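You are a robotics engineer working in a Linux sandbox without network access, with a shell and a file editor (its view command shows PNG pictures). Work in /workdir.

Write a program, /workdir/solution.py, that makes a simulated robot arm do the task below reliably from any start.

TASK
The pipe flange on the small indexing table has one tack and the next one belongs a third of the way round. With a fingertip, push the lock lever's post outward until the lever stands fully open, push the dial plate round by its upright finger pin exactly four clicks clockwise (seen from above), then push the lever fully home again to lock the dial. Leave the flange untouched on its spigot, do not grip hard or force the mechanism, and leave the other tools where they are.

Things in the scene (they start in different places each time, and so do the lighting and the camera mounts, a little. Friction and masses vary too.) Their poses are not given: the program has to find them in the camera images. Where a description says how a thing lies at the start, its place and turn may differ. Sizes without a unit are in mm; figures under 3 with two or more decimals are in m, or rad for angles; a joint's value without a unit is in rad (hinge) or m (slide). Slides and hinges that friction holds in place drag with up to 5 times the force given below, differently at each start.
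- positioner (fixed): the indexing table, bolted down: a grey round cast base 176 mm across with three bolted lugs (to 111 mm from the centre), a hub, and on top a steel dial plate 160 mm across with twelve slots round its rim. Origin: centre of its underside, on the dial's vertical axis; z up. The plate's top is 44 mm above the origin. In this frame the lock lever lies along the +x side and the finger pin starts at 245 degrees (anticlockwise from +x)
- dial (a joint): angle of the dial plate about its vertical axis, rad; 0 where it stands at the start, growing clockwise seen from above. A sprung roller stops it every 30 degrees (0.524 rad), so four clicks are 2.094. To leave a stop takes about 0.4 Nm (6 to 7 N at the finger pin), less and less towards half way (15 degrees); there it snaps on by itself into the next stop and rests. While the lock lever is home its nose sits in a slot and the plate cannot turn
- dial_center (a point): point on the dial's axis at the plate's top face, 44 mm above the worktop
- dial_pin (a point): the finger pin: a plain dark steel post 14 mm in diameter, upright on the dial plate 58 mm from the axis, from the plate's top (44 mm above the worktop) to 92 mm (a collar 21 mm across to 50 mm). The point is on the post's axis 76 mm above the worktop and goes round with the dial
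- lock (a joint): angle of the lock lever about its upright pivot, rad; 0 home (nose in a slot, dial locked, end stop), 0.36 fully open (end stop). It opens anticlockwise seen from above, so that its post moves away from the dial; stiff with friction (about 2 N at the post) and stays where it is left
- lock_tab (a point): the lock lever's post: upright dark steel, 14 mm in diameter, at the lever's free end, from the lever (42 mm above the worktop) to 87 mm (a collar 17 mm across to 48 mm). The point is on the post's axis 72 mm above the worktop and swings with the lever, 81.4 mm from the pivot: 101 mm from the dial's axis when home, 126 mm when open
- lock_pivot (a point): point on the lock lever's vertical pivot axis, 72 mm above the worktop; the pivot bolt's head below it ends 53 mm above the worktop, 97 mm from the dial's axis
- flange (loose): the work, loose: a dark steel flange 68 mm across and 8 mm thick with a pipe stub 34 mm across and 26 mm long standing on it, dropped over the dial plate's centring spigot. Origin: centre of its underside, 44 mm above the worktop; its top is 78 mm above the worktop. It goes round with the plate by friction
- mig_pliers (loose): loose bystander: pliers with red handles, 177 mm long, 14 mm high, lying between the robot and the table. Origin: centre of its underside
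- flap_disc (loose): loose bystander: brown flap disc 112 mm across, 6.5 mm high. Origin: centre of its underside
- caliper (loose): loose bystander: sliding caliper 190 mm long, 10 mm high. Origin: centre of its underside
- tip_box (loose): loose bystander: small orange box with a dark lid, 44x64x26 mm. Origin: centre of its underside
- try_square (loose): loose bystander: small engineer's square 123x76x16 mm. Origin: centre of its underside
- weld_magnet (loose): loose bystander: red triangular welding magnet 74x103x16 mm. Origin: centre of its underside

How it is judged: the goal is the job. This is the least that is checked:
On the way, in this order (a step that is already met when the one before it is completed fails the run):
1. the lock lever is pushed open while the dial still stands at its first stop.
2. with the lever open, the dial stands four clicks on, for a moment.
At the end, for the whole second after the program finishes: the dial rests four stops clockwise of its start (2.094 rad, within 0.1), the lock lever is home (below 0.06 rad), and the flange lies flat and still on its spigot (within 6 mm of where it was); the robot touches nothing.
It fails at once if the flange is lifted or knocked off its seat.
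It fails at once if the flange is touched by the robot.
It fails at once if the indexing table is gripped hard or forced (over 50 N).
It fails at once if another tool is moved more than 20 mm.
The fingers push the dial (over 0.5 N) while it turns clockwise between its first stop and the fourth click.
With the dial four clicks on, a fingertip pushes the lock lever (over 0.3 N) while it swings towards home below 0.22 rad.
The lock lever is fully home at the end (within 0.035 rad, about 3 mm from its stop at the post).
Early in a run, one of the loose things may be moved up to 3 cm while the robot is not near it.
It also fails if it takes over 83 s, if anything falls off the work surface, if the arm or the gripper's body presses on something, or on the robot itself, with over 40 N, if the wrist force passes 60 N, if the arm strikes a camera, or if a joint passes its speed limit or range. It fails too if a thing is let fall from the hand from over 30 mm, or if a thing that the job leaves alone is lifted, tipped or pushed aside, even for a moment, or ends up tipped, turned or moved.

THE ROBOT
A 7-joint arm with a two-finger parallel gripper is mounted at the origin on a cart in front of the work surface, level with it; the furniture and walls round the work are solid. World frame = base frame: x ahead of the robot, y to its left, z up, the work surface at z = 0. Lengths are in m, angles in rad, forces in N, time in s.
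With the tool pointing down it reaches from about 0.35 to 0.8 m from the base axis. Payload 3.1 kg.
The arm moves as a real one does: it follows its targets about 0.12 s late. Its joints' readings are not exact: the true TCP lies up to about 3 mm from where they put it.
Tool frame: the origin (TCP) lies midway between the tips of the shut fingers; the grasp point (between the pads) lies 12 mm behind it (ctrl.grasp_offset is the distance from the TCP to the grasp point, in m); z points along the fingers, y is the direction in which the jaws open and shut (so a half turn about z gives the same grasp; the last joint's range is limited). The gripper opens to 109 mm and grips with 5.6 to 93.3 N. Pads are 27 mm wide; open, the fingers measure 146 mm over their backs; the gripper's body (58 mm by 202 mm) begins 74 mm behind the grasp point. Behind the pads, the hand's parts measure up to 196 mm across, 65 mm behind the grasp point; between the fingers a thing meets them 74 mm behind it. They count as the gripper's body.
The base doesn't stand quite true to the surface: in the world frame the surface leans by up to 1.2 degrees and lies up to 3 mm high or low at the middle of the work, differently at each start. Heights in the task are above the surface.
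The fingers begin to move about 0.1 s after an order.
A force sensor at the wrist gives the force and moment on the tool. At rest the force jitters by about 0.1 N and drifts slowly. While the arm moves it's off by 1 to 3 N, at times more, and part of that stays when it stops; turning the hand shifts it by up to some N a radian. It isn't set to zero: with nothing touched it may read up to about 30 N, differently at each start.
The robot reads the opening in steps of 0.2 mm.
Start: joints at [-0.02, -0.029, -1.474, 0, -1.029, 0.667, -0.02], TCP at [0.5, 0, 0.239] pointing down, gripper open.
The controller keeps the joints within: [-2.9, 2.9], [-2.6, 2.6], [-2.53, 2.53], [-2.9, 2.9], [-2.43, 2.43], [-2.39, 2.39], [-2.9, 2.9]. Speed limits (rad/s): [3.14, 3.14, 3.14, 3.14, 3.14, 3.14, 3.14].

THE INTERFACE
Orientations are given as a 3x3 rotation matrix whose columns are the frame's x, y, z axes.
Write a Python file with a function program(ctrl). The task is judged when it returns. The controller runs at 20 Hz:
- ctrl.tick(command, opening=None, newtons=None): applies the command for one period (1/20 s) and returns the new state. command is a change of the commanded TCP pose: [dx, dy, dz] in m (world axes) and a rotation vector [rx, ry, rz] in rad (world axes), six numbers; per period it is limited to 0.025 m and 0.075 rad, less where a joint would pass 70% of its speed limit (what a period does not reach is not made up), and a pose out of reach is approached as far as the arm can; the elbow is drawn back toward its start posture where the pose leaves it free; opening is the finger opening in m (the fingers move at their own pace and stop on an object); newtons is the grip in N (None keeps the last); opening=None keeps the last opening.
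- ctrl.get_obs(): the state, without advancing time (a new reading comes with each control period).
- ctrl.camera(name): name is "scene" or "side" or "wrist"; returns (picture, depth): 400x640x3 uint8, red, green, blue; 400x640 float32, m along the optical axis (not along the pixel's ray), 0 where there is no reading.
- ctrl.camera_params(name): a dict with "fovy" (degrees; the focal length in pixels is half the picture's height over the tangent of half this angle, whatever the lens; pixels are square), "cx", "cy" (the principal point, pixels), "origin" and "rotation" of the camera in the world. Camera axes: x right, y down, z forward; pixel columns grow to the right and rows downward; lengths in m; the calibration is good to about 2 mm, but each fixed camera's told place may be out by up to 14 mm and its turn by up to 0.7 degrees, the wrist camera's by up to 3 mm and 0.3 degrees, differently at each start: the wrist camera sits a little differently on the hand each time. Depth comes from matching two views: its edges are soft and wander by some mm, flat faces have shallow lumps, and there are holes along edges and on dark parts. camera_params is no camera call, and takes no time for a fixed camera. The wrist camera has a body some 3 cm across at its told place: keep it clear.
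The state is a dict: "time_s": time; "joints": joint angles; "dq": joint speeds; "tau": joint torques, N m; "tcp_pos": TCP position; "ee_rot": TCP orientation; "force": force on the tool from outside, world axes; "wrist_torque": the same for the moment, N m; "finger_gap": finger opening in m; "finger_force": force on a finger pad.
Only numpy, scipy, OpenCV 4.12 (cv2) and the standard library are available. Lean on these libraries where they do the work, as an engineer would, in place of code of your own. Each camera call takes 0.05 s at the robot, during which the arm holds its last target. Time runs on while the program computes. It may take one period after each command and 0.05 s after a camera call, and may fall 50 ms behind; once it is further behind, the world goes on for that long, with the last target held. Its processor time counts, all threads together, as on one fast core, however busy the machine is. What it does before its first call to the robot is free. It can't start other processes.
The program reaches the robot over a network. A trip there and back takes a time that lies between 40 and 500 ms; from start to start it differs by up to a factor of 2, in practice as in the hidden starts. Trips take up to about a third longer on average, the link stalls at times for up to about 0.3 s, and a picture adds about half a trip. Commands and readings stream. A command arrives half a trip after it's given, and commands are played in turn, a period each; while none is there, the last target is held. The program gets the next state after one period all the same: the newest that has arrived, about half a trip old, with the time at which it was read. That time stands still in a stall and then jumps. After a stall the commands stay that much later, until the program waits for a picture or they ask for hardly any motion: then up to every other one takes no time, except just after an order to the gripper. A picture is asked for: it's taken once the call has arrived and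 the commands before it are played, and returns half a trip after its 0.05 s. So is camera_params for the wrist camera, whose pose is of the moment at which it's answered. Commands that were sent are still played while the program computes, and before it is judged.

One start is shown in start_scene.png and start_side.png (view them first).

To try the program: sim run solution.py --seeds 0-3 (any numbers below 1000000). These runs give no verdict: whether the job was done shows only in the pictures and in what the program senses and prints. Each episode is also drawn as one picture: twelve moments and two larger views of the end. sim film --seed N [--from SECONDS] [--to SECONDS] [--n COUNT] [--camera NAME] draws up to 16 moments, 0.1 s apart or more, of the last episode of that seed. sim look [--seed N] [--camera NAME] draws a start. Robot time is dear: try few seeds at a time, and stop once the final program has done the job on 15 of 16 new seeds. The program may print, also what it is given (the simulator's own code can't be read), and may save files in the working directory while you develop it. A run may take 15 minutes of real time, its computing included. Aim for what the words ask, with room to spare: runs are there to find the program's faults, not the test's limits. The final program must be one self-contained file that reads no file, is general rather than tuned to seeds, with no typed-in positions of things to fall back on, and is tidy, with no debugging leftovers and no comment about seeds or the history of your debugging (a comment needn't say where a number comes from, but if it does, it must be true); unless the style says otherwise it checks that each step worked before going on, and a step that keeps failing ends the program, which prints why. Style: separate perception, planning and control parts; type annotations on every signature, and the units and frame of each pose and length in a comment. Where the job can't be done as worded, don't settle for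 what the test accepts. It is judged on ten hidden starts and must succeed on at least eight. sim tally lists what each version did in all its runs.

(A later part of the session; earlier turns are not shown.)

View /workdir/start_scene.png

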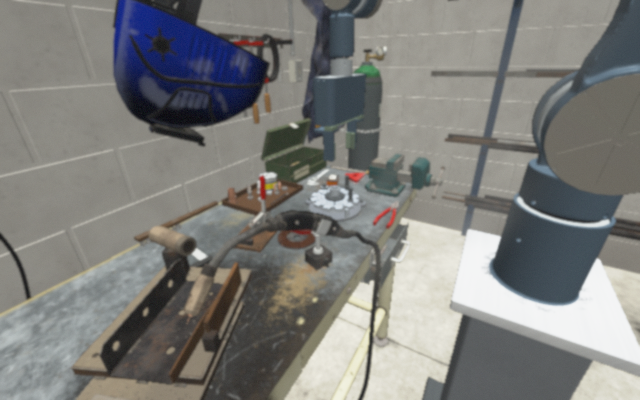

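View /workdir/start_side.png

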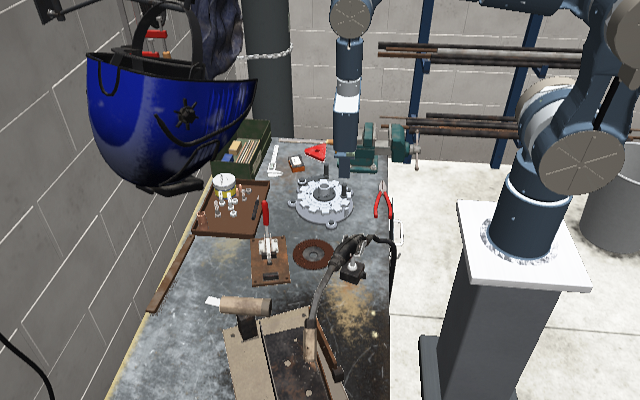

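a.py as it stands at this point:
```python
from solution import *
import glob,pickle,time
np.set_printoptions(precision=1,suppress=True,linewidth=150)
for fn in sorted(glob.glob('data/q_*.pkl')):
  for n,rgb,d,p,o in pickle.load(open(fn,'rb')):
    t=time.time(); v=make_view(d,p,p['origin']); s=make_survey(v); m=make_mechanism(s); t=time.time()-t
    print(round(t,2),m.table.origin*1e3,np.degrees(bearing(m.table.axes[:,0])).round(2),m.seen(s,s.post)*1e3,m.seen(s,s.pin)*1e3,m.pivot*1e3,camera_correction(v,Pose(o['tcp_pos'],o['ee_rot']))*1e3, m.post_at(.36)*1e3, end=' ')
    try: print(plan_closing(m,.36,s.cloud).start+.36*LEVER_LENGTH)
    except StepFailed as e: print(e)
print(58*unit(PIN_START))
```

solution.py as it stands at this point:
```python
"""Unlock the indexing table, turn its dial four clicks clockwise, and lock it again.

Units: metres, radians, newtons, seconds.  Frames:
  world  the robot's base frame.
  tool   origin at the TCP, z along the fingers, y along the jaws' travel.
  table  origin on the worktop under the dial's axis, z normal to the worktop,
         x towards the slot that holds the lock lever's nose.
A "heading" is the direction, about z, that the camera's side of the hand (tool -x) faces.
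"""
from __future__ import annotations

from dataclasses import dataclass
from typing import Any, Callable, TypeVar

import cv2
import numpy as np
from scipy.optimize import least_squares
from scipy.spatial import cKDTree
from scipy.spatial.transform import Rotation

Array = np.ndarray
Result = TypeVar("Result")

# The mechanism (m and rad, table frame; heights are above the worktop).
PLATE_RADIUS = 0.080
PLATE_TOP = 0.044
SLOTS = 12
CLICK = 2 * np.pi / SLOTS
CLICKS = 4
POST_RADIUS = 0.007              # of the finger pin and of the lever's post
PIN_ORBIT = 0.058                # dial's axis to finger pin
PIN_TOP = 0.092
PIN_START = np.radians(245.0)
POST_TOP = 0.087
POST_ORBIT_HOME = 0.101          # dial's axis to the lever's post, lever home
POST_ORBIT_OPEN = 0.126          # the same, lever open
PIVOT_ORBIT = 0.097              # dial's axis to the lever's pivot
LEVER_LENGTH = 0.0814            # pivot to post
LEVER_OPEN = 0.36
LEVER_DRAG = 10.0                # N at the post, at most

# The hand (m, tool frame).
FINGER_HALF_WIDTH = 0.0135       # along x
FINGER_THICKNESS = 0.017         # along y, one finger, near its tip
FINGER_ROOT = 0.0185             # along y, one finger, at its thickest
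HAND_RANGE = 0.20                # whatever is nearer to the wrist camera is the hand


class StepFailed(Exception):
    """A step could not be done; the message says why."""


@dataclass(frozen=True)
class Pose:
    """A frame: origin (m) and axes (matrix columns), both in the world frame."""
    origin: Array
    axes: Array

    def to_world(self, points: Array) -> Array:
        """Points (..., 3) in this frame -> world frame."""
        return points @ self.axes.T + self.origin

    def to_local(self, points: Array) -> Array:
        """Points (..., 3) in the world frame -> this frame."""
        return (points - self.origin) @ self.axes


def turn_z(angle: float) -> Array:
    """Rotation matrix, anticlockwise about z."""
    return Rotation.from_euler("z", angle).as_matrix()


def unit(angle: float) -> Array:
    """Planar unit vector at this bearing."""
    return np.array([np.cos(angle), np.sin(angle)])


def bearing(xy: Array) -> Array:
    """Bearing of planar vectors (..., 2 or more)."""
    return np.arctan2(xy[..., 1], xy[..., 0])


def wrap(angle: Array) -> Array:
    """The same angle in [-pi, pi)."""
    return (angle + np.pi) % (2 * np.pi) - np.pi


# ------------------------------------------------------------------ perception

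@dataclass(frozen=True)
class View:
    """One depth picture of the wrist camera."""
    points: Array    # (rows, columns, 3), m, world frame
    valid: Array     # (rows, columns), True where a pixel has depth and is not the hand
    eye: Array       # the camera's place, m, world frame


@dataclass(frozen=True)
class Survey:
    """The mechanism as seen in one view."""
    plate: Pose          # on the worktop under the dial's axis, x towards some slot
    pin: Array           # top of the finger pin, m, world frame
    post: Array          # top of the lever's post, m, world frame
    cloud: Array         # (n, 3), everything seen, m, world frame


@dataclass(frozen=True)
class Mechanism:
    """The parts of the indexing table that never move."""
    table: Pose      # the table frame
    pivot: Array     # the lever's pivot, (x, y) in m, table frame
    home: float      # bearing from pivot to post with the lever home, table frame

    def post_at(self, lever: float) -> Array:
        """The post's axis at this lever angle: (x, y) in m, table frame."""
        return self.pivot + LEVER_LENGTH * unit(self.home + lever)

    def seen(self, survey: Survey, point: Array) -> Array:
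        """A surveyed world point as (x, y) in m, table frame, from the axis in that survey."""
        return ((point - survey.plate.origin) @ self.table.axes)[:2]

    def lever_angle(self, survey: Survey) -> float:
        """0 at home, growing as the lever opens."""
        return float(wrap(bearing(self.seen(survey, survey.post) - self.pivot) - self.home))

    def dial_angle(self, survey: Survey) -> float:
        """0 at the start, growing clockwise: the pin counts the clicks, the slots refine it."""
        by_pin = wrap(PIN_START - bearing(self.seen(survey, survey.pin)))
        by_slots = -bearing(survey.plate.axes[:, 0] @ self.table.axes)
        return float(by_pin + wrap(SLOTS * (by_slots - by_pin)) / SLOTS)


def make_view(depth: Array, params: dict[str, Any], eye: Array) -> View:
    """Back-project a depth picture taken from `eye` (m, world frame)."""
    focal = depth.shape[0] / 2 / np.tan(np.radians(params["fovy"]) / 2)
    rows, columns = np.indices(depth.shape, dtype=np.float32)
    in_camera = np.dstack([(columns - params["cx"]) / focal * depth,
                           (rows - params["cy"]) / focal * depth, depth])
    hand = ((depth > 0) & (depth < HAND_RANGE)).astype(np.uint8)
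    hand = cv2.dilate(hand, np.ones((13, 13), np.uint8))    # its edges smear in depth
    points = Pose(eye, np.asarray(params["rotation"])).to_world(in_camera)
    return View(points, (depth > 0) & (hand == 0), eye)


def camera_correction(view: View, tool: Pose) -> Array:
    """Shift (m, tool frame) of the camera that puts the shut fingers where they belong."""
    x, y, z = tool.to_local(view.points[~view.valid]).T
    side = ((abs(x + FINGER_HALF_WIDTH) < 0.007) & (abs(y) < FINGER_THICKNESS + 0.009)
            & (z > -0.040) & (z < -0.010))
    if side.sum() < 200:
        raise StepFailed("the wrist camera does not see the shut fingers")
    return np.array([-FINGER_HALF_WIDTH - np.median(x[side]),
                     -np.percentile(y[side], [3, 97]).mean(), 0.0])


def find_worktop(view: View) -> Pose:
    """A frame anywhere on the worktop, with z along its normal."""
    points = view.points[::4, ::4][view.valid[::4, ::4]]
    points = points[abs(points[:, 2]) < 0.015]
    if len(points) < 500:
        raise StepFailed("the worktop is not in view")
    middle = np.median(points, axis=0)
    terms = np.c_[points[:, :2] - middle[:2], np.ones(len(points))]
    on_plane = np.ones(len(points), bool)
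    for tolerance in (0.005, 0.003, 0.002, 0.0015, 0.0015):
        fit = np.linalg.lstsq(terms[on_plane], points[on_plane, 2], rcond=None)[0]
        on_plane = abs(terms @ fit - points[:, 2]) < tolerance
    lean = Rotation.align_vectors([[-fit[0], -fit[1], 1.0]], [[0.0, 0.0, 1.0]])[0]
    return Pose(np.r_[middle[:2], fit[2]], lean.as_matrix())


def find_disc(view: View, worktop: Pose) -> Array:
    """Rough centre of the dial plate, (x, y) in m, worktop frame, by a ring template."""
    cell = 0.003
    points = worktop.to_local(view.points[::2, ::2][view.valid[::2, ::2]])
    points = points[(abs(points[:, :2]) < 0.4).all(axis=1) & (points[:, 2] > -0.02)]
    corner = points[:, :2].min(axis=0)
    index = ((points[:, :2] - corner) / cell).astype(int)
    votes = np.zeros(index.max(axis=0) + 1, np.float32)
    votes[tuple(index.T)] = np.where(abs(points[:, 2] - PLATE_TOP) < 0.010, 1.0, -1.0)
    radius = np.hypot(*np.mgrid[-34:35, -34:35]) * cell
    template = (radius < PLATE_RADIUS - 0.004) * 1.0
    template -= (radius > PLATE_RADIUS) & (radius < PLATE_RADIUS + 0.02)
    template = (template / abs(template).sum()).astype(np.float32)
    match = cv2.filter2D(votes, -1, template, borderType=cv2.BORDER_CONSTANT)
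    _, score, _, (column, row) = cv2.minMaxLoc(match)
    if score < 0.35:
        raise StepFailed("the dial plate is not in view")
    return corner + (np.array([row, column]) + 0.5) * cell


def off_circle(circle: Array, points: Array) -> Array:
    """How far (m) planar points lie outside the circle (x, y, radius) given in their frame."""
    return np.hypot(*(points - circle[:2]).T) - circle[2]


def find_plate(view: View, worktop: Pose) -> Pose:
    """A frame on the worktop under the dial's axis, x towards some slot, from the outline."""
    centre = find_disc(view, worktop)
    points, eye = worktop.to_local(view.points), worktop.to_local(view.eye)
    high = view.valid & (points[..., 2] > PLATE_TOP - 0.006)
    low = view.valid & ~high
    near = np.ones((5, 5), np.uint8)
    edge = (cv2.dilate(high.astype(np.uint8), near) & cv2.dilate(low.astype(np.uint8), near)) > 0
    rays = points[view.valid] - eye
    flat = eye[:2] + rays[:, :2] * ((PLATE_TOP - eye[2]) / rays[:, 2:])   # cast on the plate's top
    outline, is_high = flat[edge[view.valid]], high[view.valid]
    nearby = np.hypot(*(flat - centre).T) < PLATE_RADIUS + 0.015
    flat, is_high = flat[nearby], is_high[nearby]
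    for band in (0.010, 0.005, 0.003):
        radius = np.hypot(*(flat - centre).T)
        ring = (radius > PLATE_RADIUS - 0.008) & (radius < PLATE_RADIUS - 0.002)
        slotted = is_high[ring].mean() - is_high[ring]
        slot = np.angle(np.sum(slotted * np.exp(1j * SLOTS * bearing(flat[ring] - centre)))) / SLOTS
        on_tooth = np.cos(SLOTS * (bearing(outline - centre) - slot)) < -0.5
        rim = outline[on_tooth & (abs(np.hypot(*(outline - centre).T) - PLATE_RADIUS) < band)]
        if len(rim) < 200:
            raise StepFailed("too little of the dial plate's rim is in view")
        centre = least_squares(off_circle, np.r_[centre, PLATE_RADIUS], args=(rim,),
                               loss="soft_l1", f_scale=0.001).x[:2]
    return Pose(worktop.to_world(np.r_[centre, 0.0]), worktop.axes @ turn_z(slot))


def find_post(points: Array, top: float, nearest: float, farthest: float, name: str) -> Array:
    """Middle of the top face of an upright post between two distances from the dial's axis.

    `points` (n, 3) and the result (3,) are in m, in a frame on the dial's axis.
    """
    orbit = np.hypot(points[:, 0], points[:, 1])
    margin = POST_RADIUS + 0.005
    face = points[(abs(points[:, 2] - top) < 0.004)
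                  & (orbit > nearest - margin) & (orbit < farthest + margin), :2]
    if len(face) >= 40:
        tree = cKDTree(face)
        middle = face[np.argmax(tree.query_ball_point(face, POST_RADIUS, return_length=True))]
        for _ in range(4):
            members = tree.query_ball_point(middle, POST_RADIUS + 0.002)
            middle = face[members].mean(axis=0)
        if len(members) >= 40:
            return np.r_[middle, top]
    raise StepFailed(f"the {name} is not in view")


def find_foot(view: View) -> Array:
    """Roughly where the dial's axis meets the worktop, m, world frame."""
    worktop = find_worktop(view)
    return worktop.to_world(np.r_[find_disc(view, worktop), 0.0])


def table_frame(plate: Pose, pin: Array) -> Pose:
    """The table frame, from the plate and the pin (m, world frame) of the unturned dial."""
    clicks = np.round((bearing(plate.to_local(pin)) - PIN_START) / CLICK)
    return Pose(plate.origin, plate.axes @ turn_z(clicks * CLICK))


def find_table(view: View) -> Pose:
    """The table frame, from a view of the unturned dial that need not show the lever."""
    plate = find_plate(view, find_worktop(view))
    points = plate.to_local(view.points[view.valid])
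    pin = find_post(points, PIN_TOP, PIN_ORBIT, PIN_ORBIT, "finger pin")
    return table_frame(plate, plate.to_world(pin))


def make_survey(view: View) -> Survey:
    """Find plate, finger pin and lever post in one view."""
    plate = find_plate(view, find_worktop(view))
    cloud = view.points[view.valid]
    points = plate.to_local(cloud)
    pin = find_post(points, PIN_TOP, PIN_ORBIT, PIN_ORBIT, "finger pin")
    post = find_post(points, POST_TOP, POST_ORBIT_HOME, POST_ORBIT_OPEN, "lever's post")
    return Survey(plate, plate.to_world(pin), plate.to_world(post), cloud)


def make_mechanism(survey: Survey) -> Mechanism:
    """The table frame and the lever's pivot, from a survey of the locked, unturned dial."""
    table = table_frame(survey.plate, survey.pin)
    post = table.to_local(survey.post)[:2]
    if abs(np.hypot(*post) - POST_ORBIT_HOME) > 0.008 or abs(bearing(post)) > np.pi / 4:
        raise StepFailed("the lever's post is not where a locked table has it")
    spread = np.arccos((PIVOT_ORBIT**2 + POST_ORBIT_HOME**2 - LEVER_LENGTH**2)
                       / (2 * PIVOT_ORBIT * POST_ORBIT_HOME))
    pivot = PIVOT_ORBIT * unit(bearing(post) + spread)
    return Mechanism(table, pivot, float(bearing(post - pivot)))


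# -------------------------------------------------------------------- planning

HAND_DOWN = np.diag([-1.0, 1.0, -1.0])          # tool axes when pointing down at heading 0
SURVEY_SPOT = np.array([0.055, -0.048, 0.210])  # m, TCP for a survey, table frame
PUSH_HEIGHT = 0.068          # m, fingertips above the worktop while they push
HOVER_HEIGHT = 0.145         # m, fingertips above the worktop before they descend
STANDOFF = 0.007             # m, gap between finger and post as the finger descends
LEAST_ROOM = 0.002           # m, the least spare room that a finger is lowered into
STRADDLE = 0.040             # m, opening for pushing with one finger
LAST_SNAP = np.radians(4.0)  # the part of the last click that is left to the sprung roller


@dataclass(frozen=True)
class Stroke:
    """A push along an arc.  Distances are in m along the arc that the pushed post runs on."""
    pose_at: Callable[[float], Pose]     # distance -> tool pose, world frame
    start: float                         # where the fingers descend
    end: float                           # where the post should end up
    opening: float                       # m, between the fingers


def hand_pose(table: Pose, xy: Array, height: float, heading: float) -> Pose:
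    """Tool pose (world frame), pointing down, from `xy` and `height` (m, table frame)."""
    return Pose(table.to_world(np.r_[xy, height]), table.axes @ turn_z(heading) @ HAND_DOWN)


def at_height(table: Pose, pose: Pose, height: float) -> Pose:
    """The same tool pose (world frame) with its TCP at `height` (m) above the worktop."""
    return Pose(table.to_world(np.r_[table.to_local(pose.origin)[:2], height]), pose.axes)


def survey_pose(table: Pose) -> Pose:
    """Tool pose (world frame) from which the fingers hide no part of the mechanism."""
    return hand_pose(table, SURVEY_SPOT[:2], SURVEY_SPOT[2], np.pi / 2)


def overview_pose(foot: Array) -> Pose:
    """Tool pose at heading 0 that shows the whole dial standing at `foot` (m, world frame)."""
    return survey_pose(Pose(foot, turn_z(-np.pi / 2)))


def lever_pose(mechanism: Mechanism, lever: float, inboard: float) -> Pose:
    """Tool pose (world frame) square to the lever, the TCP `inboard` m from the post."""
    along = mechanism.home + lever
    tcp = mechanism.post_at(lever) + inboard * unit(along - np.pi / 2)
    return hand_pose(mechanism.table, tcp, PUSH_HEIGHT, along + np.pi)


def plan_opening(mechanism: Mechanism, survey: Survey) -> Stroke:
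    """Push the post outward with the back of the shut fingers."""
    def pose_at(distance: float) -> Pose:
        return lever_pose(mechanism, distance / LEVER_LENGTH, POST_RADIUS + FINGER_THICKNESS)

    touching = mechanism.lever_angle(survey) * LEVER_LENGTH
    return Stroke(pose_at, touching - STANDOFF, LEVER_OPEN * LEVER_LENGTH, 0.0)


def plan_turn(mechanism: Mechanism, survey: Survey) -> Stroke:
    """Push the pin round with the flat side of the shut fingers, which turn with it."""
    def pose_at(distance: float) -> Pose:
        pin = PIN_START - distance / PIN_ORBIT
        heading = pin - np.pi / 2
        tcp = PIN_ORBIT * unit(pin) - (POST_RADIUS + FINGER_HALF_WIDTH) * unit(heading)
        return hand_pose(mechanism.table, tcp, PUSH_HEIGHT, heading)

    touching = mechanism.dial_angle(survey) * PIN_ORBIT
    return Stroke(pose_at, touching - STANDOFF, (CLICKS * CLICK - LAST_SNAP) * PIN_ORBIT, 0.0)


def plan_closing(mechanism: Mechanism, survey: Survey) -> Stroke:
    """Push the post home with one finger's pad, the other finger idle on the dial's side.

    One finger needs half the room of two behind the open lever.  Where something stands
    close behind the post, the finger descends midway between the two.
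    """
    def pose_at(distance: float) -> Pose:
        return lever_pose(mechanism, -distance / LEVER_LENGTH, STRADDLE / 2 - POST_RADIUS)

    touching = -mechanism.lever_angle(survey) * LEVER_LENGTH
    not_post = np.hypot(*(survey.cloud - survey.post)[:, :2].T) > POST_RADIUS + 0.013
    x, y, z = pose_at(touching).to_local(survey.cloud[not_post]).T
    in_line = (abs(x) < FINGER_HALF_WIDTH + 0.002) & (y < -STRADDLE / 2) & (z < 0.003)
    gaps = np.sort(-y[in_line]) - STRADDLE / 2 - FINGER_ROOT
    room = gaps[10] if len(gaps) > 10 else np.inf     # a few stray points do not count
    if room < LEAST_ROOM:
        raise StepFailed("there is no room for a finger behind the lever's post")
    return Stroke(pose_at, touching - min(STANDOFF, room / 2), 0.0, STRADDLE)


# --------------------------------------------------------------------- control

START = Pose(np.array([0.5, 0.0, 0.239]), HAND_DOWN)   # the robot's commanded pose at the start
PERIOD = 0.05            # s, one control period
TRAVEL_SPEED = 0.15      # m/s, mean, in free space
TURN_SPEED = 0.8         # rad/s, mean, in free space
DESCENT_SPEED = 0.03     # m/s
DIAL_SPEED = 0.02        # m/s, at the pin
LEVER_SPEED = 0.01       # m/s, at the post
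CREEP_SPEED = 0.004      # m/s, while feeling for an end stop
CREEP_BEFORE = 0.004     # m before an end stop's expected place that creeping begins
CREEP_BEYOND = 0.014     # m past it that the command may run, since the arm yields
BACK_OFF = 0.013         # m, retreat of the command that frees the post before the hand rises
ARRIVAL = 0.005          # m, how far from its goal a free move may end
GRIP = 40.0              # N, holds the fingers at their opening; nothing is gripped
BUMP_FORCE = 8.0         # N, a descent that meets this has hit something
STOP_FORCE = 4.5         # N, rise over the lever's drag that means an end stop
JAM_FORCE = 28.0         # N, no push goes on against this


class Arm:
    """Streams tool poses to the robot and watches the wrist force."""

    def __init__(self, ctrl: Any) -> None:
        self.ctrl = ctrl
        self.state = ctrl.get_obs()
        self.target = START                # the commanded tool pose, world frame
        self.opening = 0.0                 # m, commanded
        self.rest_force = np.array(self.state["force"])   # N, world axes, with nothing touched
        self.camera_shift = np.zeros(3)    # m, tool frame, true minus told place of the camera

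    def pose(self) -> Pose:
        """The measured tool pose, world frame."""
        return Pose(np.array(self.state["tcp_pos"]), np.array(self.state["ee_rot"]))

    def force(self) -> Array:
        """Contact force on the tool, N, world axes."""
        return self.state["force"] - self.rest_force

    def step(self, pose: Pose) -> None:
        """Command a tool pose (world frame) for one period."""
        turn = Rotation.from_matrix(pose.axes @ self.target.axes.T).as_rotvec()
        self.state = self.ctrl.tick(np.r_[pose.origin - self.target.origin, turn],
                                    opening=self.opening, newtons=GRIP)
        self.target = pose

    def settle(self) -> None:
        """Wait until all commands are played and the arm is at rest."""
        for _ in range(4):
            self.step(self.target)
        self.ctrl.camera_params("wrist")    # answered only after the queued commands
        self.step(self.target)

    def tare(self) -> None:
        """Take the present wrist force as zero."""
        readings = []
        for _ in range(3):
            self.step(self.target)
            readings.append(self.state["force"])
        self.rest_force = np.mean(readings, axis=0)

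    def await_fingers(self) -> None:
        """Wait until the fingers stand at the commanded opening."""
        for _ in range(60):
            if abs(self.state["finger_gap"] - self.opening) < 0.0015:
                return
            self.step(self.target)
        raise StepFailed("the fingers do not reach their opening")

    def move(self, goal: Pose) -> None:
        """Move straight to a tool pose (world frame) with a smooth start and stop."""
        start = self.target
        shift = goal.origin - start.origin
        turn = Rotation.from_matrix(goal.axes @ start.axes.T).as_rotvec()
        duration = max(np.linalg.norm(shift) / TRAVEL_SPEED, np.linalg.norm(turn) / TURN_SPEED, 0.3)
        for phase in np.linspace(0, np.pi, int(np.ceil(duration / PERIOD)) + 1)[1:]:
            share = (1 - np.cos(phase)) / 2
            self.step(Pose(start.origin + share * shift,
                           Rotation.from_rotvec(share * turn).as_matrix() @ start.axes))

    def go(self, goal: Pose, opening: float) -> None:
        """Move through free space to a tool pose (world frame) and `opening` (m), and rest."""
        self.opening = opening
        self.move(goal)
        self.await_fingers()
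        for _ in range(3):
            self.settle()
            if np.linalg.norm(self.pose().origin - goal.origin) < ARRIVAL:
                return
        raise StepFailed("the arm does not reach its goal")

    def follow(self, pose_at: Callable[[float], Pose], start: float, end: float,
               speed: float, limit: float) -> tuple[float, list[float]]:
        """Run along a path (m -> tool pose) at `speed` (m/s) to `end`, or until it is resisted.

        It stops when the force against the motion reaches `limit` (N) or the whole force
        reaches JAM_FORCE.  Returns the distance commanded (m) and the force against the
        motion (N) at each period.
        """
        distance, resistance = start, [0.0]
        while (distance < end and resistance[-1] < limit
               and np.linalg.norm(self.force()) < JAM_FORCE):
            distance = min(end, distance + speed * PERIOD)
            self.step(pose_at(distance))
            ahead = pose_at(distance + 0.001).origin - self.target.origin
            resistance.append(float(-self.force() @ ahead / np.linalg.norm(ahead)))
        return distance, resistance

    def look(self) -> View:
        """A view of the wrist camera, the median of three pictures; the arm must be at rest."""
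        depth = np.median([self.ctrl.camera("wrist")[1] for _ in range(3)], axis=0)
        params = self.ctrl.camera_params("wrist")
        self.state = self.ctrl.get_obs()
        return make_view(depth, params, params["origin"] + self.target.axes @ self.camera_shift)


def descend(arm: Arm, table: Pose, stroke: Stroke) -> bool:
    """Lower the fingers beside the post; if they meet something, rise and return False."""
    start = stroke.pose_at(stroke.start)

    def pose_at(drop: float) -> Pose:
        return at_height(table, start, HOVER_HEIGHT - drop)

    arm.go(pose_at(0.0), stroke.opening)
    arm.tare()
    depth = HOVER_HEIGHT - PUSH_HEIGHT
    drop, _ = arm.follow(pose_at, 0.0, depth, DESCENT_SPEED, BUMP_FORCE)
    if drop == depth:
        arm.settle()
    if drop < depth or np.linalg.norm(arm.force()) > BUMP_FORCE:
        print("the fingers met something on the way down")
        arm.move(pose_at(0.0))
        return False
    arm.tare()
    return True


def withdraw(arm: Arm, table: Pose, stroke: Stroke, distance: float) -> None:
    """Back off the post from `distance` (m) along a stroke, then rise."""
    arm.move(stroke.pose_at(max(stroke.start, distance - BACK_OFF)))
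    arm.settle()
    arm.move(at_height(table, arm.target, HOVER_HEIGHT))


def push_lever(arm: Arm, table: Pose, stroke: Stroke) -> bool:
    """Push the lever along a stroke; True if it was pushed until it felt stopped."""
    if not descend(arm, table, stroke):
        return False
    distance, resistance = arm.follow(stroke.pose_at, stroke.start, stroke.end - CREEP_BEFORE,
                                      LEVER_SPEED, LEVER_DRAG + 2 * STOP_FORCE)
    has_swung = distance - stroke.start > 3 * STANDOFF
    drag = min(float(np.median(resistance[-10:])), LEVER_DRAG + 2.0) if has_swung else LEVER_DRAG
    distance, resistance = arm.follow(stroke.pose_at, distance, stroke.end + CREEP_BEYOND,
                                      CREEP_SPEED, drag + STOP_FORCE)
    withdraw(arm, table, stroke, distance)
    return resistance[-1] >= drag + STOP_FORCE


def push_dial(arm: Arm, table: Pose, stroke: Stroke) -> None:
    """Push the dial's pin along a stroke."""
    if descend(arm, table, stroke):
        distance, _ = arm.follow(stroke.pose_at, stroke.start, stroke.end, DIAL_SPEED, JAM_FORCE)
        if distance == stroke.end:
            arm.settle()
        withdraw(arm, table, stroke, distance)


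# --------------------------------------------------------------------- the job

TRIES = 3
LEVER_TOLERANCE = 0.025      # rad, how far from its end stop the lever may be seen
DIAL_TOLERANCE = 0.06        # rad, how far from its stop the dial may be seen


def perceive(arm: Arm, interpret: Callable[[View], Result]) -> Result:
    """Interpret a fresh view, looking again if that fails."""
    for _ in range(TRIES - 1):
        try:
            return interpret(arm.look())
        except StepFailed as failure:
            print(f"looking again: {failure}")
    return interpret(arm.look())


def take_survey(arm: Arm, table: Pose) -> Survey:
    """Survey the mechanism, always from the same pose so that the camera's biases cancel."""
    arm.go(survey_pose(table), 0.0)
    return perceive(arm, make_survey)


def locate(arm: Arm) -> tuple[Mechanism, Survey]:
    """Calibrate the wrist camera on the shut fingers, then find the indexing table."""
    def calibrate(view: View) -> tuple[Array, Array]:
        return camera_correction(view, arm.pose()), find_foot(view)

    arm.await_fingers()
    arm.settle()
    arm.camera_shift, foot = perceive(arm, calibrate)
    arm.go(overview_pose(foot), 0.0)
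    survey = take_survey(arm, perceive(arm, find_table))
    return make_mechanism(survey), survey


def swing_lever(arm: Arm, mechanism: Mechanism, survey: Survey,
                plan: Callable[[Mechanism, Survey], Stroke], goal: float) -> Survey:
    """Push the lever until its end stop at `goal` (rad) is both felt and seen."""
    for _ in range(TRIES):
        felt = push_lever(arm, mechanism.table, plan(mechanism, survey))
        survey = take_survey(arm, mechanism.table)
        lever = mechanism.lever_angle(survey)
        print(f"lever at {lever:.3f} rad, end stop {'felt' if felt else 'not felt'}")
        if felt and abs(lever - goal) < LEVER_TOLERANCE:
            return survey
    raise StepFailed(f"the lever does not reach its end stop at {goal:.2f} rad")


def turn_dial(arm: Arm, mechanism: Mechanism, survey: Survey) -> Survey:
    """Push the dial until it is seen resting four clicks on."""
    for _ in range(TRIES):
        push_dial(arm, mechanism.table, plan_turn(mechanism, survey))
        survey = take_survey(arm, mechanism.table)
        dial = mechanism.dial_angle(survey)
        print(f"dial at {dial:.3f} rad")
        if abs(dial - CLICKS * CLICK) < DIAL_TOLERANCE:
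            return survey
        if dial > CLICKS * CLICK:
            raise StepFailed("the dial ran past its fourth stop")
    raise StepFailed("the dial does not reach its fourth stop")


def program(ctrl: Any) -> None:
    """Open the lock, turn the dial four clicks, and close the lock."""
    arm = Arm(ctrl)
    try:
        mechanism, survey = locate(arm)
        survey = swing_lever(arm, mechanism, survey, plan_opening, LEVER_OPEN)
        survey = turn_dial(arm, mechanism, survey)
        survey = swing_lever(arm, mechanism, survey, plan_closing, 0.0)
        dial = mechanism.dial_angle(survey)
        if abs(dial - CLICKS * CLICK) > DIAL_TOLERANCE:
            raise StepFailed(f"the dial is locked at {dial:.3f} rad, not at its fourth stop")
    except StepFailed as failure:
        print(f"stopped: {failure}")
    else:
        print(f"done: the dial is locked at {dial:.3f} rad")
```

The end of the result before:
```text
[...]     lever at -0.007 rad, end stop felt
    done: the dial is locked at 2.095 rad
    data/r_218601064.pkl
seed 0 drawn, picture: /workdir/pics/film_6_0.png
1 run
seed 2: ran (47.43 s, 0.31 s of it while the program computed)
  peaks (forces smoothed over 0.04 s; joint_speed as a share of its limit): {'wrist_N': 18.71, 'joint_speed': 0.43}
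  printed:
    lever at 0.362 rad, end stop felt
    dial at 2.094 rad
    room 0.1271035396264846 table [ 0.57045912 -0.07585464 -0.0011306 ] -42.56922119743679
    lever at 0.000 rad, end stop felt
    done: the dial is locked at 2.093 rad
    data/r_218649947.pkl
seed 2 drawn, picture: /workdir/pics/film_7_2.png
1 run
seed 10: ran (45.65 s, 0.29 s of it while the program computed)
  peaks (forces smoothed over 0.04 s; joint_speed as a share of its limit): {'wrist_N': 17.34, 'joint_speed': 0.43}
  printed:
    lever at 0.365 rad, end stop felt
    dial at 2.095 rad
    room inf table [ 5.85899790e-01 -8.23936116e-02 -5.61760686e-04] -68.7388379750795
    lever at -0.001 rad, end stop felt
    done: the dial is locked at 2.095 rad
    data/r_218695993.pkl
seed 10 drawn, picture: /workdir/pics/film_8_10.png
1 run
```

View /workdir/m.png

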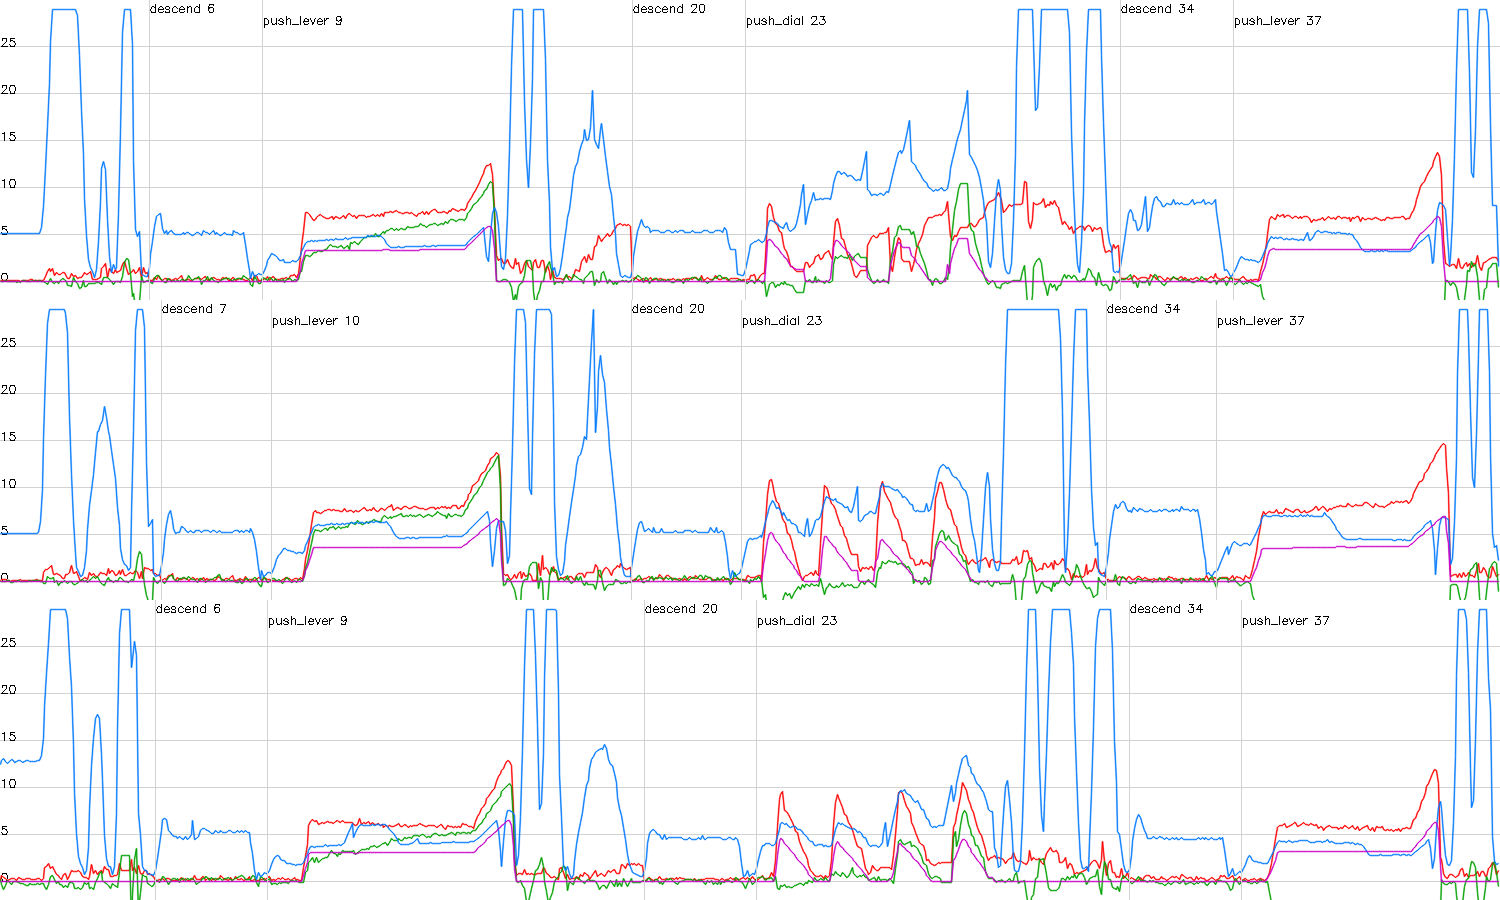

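```bash
cd /workdir; cat > a.py <<'E'
from solution import *
import pickle
np.set_printoptions(precision=1,suppress=True,linewidth=150)
log,pics=pickle.load(open('data/r_218601064.pkl','rb'))
V=[]
for i in range(2,len(pics),3):
    p=pics[i][3]; V.append(make_view(np.median([q[2] for q in pics[i-2:i+1]],0),p,p['origin']))
m=make_mechanism(make_survey(V[2])); s=make_survey(V[4])
C=s.cloud; vise=C[(C[:,1]<-.262)&(C[:,2]>.068)]
def clear(pose):
    x,y,z=pose.to_local(vise).T; k=z<0.003
    d=np.hypot(np.maximum(abs(x)-.0135,0),np.maximum(abs(y+STRADDLE/2+.00925)-.00925,0))[k]; return np.sort(d)[10]*1e3
for yaw in (0,-8,10):
 for dx,dy in ((0,0),(-.01,0),(-.025,0),(0,-.005),(-.01,-.005),(-.025,-.005),(-.025,-.01)):
    sh=np.array([dx,dy,0]); R=turn_z(np.radians(yaw)); o=m.table.origin
    f=lambda q:(q-o)@R.T+o+sh
    m2=Mechanism(Pose(o+sh,R@m.table.axes),m.pivot,m.home); s2=Survey(Pose(f(s.plate.origin),R@s.plate.axes),f(s.pin),f(s.post),vise)
    try:
        st=plan_closing(m2,s2); print(yaw,dx,dy,'gap to post %.1f  to vise %.1f'%(-(st.start+m2.lever_angle(s2)*LEVER_LENGTH)*1e3,clear(st.pose_at(st.start))))
    except StepFailed as e: print(yaw,dx,dy,e)
im=np.zeros((700,700,3),'u1'); px=lambda P:np.c_[(-.17-P[:,1])*4000,(.6-P[:,0])*4000].astype(int)
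K=C[np.argsort(C[:,2])]; q=px(K); k=(q>0).all(1)&(q<699).all(1); col=cv2.applyColorMap((K[:,2]/.14*255).clip(0,255).astype('u1')[:,None],cv2.COLORMAP_TURBO)[:,0]
for a in range(2):
  for b in range(2): im[q[k,1]+a,q[k,0]+b]=col[k]
st=plan_closing(m,s); P=st.pose_at(st.start)
for sg in (1,-1): cv2.polylines(im,[px(P.to_world(np.array([[-.0135,sg*.02,0],[.0135,sg*.02,0],[.0135,sg*.0385,0],[-.0135,sg*.0385,0]]))).astype('i4')],1,(255,255,255))
cv2.imwrite('m.png',np.hstack([im,cv2.copyMakeBorder(pics[14][1][...,::-1],0,300,0,0,0)]))
E
python3 a.py
```

View /workdir/m.png

```text
0 0 0 gap to post 7.0  to vise 8.0
0 -0.01 0 gap to post 5.6  to vise 5.7
0 -0.025 0 gap to post 5.6  to vise 5.6
0 0 -0.005 gap to post 7.0  to vise 4.7
0 -0.01 -0.005 gap to post 2.4  to vise 2.7
0 -0.025 -0.005 gap to post 2.7  to vise 3.1
0 -0.025 -0.01 there is no room for a finger behind the lever's post
-8 0 0 gap to post 6.1  to vise 6.1
-8 -0.01 0 gap to post 6.5  to vise 6.2
-8 -0.025 0 gap to post 6.1  to vise 6.0
-8 0 -0.005 gap to post 3.4  to vise 3.6
-8 -0.01 -0.005 gap to post 3.3  to vise 3.7
-8 -0.025 -0.005 gap to post 3.1  to vise 3.2
-8 -0.025 -0.01 there is no room for a finger behind the lever's post
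10 0 0 gap to post 7.0  to vise 27.9
10 -0.01 0 gap to post 7.0  to vise 21.4
10 -0.025 0 gap to post 7.0  to vise 11.7
10 0 -0.005 gap to post 7.0  to vise 24.5
10 -0.01 -0.005 gap to post 7.0  to vise 17.5
10 -0.025 -0.005 gap to post 7.0  to vise 7.9
10 -0.025 -0.01 gap to post 7.0  to vise 4.1
```

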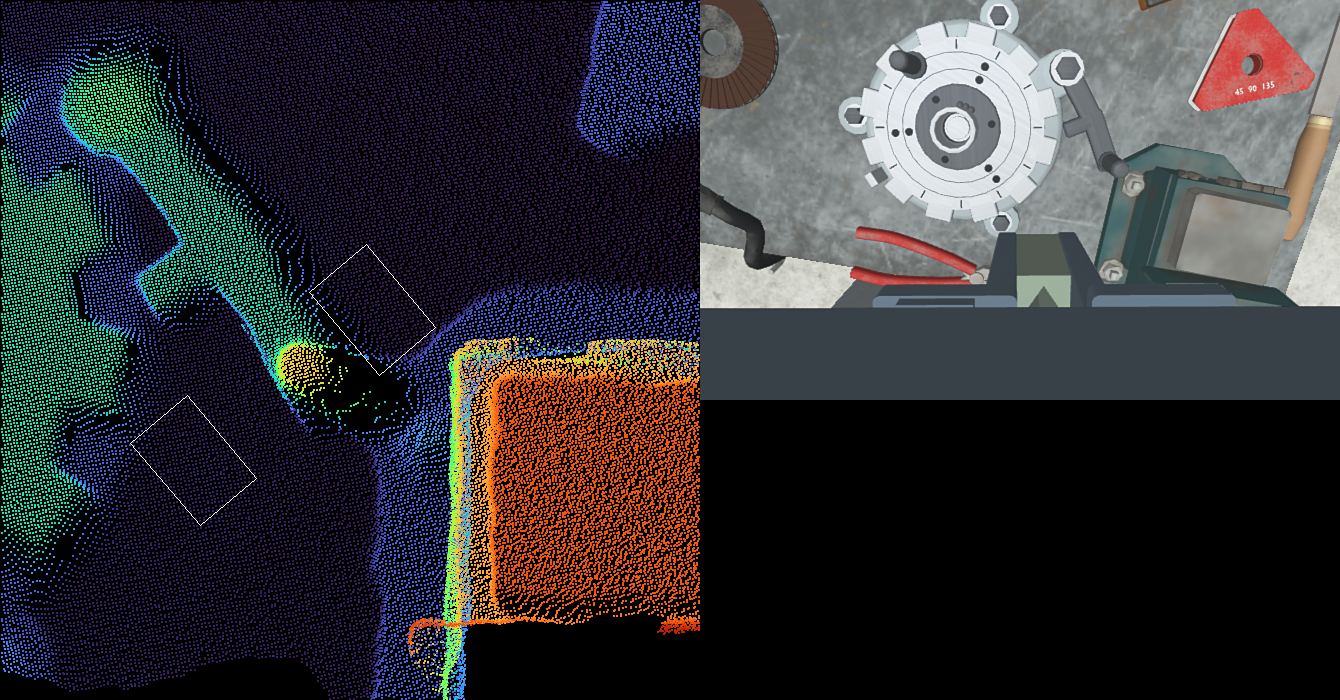

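```bash
cd /workdir; python3 - <<'E'
s=open('solution.py').read()
a="    not_post = np.hypot(*(survey.cloud - survey.post)[:, :2].T) > POST_RADIUS + 0.013\n"
assert a in s
s=s.replace(a,"    # The post's edge smears in depth, so the points close round it are left out.\n    not_post = np.hypot(*(survey.cloud - survey.post)[:, :2].T) > POST_RADIUS + FINGER_THICKNESS\n")
s=s.replace('''        """0 at home, growing as the lever opens."""''','''        """In rad: 0 at home, growing as the lever opens."""''').replace('''"""0 at the start, growing clockwise: the pin counts the clicks, the slots refine it."""''','''"""In rad, clockwise from the start: the pin counts the clicks, the slots refine it."""''')
open('solution.py','w').write(s)
E
awk 'length>100' solution.py; grep -n lambda solution.py; sim run solution.py --seeds 100-103
```

```text
seed 100: ran (45.45 s, 0.22 s of it while the program computed)
  peaks (forces smoothed over 0.04 s; joint_speed as a share of its limit): {'wrist_N': 12.14, 'joint_speed': 0.44}
  printed:
    lever at 0.354 rad, end stop felt
    dial at 2.095 rad
    lever at -0.010 rad, end stop felt
    done: the dial is locked at 2.093 rad
seed 101: ran (44.83 s, 0.15 s of it while the program computed)
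  peaks (forces smoothed over 0.04 s; joint_speed as a share of its limit): {'wrist_N': 13.26, 'joint_speed': 0.45}
  printed:
    lever at 0.370 rad, end stop felt
    dial at 2.093 rad
    lever at -0.002 rad, end stop felt
    done: the dial is locked at 2.091 rad
seed 102: ran (46.39 s, 0.21 s of it while the program computed)
  peaks (forces smoothed over 0.04 s; joint_speed as a share of its limit): {'wrist_N': 20.56, 'joint_speed': 0.45}
  printed:
    lever at 0.360 rad, end stop felt
    dial at 2.092 rad
    lever at -0.011 rad, end stop felt
    done: the dial is locked at 2.091 rad
seed 103: ran (47.58 s, 0.2 s of it while the program computed)
  peaks (forces smoothed over 0.04 s; joint_speed as a share of its limit): {'wrist_N': 19.61, 'joint_speed': 0.44}
  printed:
    lever at 0.354 rad, end stop felt
    dial at 2.093 rad
    lever at -0.000 rad, end stop felt
    done: the dial is locked at 2.091 rad
seed 100 drawn, picture: /workdir/pics/film_12_100.png
seed 101 drawn, picture: /workdir/pics/film_12_101.png
seed 102 drawn, picture: /workdir/pics/film_12_102.png
seed 103 drawn, picture: /workdir/pics/film_12_103.png
4 run
```

View /workdir/pics/film_12_102.png

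```bash
cd /workdir; sim run solution.py --seeds 104-109
```

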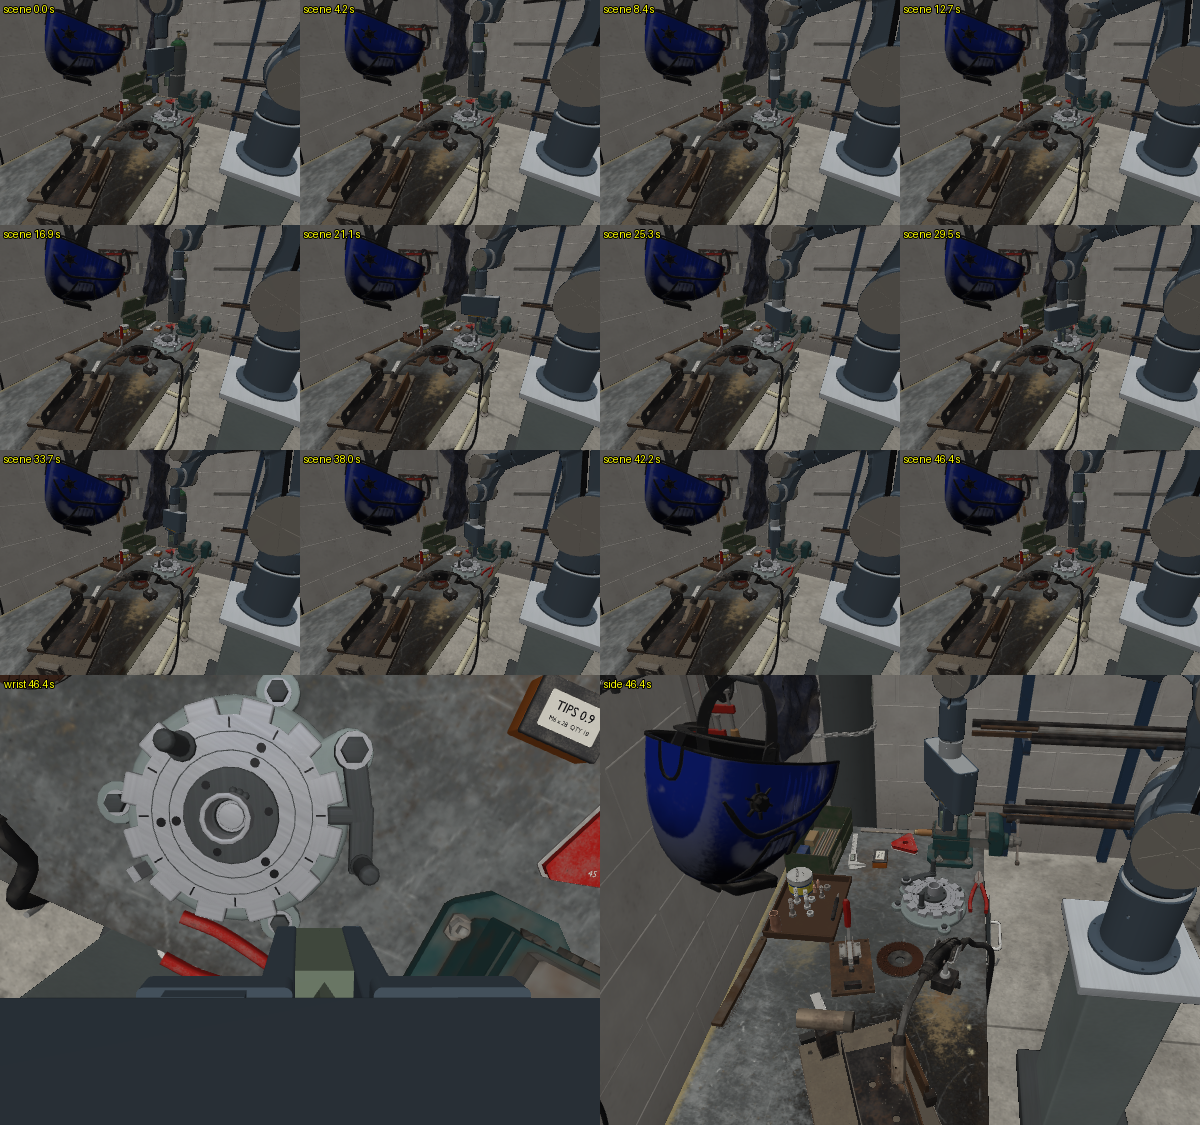

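```text
seed 104: ran (45.47 s, 0.2 s of it while the program computed)
  peaks (forces smoothed over 0.04 s; joint_speed as a share of its limit): {'wrist_N': 19.58, 'joint_speed': 0.44}
  printed:
    lever at 0.354 rad, end stop felt
    dial at 2.093 rad
    lever at -0.005 rad, end stop felt
    done: the dial is locked at 2.093 rad
seed 105: ran (46.68 s, 0.11 s of it while the program computed)
  peaks (forces smoothed over 0.04 s; joint_speed as a share of its limit): {'wrist_N': 18.21, 'joint_speed': 0.44}
  printed:
    lever at 0.370 rad, end stop felt
    dial at 2.096 rad
    lever at 0.003 rad, end stop felt
    done: the dial is locked at 2.093 rad
seed 106: ran (45.39 s, 0.23 s of it while the program computed)
  peaks (forces smoothed over 0.04 s; joint_speed as a share of its limit): {'wrist_N': 13.0, 'joint_speed': 0.45}
  printed:
    lever at 0.382 rad, end stop felt
    dial at 2.093 rad
    lever at 0.000 rad, end stop felt
    done: the dial is locked at 2.092 rad
seed 107: ran (47.15 s, 0.11 s of it while the program computed)
  peaks (forces smoothed over 0.04 s; joint_speed as a share of its limit): {'wrist_N': 16.24, 'joint_speed': 0.44}
  printed:
    lever at 0.356 rad, end stop felt
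    dial at 2.098 rad
    lever at -0.001 rad, end stop felt
    done: the dial is locked at 2.094 rad
seed 108: ran (47.49 s, 0.26 s of it while the program computed)
  peaks (forces smoothed over 0.04 s; joint_speed as a share of its limit): {'wrist_N': 20.98, 'joint_speed': 0.45}
  printed:
    lever at 0.366 rad, end stop felt
    dial at 2.094 rad
    lever at -0.000 rad, end stop felt
    done: the dial is locked at 2.095 rad
seed 109: ran (44.7 s, 0.27 s of it while the program computed)
  peaks (forces smoothed over 0.04 s; joint_speed as a share of its limit): {'wrist_N': 13.65, 'joint_speed': 0.45}
  printed:
    lever at 0.356 rad, end stop felt
    dial at 2.095 rad
    lever at 0.001 rad, end stop felt
    done: the dial is locked at 2.094 rad
seed 104 drawn, picture: /workdir/pics/film_18_104.png
seed 105 drawn, picture: /workdir/pics/film_18_105.png
seed 106 drawn, picture: /workdir/pics/film_18_106.png
seed 107 drawn, picture: /workdir/pics/film_18_107.png
seed 108 drawn, picture: /workdir/pics/film_18_108.png
seed 109 drawn, picture: /workdir/pics/film_18_109.png
6 run
```

```bash
cd /workdir; sim run solution.py --seeds 110-115; sim tally; python3 -c "
import cv2,numpy as np,glob
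a=[cv2.imread(glob.glob(f'pics/film_*_{i}.png')[0])[675:955,80:440] for i in range(100,116)]
cv2.imwrite('m.png',np.vstack([np.hstack(a[i:i+4]) for i in (0,4,8,12)]))"
```

View /workdir/m.png

```text
seed 110: ran (46.83 s, 0.16 s of it while the program computed)
  peaks (forces smoothed over 0.04 s; joint_speed as a share of its limit): {'wrist_N': 19.13, 'joint_speed': 0.43}
  printed:
    lever at 0.349 rad, end stop felt
    dial at 2.093 rad
    lever at -0.003 rad, end stop felt
    done: the dial is locked at 2.091 rad
seed 111: ran (44.65 s, 0.17 s of it while the program computed)
  peaks (forces smoothed over 0.04 s; joint_speed as a share of its limit): {'wrist_N': 11.69, 'joint_speed': 0.45}
  printed:
    lever at 0.362 rad, end stop felt
    dial at 2.094 rad
    lever at 0.007 rad, end stop felt
    done: the dial is locked at 2.091 rad
seed 112: ran (45.99 s, 0.17 s of it while the program computed)
  peaks (forces smoothed over 0.04 s; joint_speed as a share of its limit): {'wrist_N': 18.99, 'joint_speed': 0.46}
  printed:
    lever at 0.366 rad, end stop felt
    dial at 2.092 rad
    lever at 0.007 rad, end stop felt
    done: the dial is locked at 2.093 rad
seed 113: ran (48.03 s, 0.11 s of it while the program computed)
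  peaks (forces smoothed over 0.04 s; joint_speed as a share of its limit): {'wrist_N': 18.82, 'joint_speed': 0.45}
  printed:
    lever at 0.350 rad, end stop felt
    dial at 2.096 rad
    lever at -0.001 rad, end stop felt
    done: the dial is locked at 2.097 rad
seed 114: ran (45.61 s, 0.15 s of it while the program computed)
  peaks (forces smoothed over 0.04 s; joint_speed as a share of its limit): {'wrist_N': 13.2, 'joint_speed': 0.43}
  printed:
    lever at 0.368 rad, end stop felt
    dial at 2.101 rad
    lever at 0.002 rad, end stop felt
    done: the dial is locked at 2.101 rad
seed 115: ran (45.72 s, 0.25 s of it while the program computed)
  peaks (forces smoothed over 0.04 s; joint_speed as a share of its limit): {'wrist_N': 19.26, 'joint_speed': 0.43}
  printed:
    lever at 0.352 rad, end stop felt
    dial at 2.093 rad
    lever at -0.001 rad, end stop felt
    done: the dial is locked at 2.094 rad
seed 110 drawn, picture: /workdir/pics/film_24_110.png
seed 111 drawn, picture: /workdir/pics/film_24_111.png
seed 112 drawn, picture: /workdir/pics/film_24_112.png
seed 113 drawn, picture: /workdir/pics/film_24_113.png
seed 114 drawn, picture: /workdir/pics/film_24_114.png
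seed 115 drawn, picture: /workdir/pics/film_24_115.png
6 run
version 1, probe.py: 1 runs, on seeds 0; peak wrist force 2 N, highest fall 0 mm, largest shift of a thing to be left alone 0 mm
version 2, probe.py: 3 runs, on seeds 0,3,13; peak wrist force 3 N, highest fall 0 mm, largest shift of a thing to be left alone 0 mm
version 3, dev.py: 1 runs, on seeds 1; peak wrist force 20 N, highest fall 0 mm, largest shift of a thing to be left alone 0 mm
version 4, dev.py: 3 runs, on seeds 0,2,10; peak wrist force 19 N, highest fall 0 mm, largest shift of a thing to be left alone 0 mm
version 5, solution.py as it stands: 16 runs, on seeds 100-115; peak wrist force 21 N, highest fall 0 mm, largest shift of a thing to be left alone 0 mm
```

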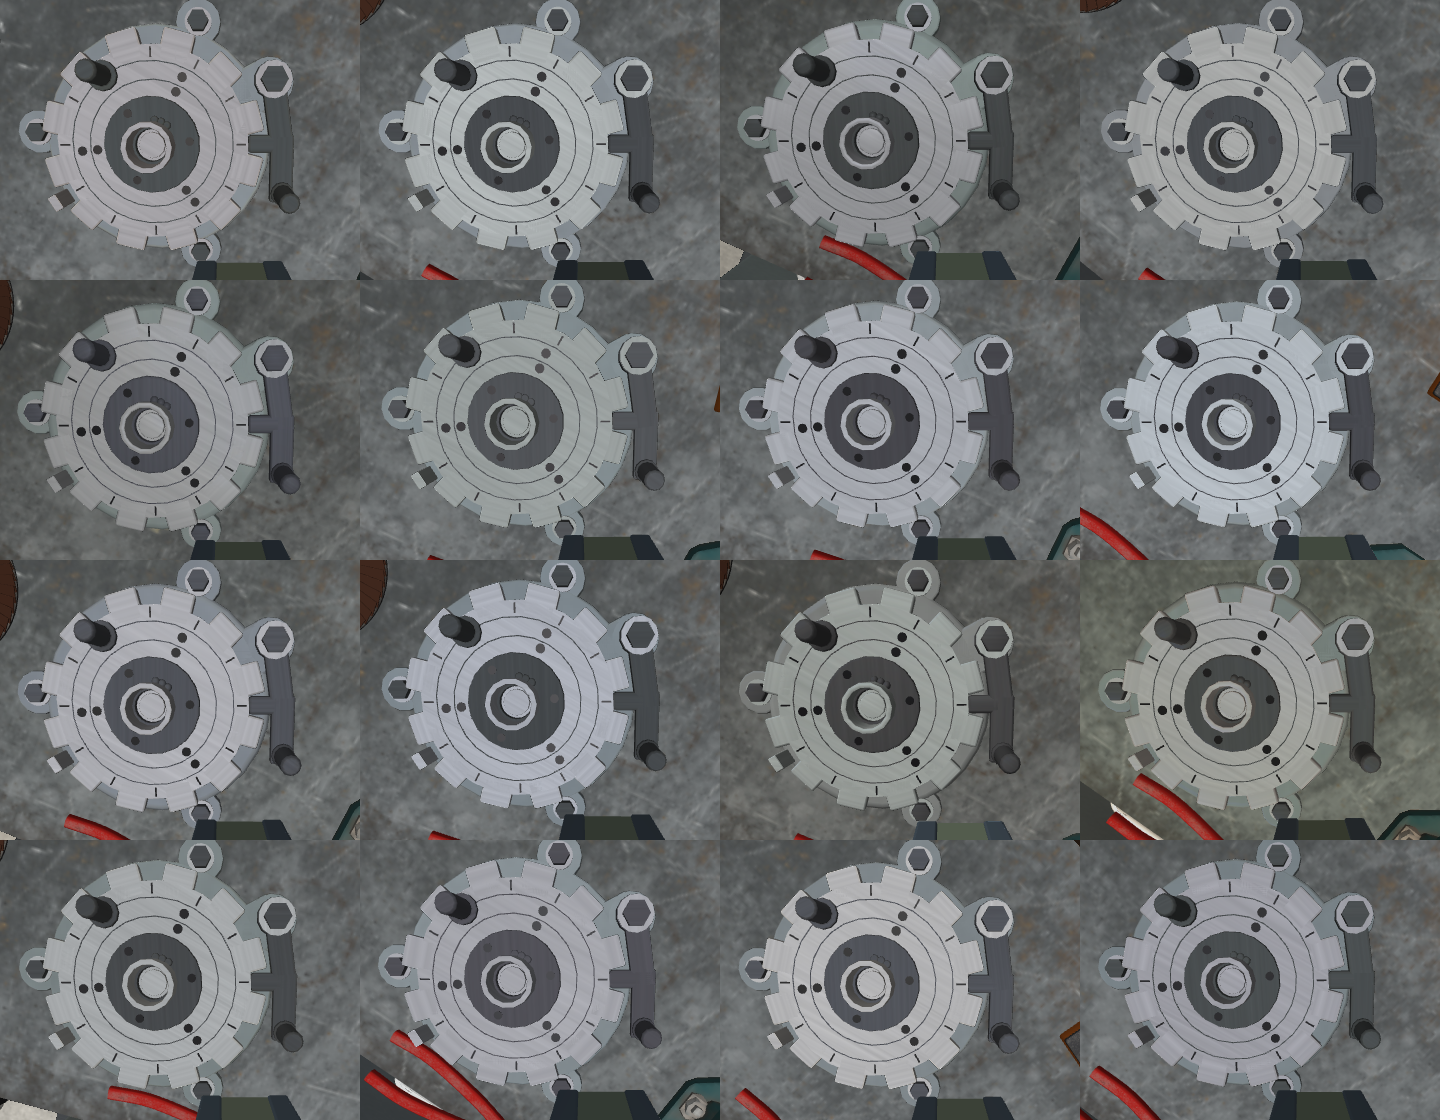

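```bash
cd /workdir; rm -rf a.py ov.py pl.py vis.py probe.py dev.py wrap.txt m.png m2.png data __pycache__; ls; sim tally | tail -1
```

```text
pics
solution.py
start_scene.png
start_side.png
version 5, solution.py as it stands: 16 runs, on seeds 100-115; peak wrist force 21 N, highest fall 0 mm, largest shift of a thing to be left alone 0 mm
```

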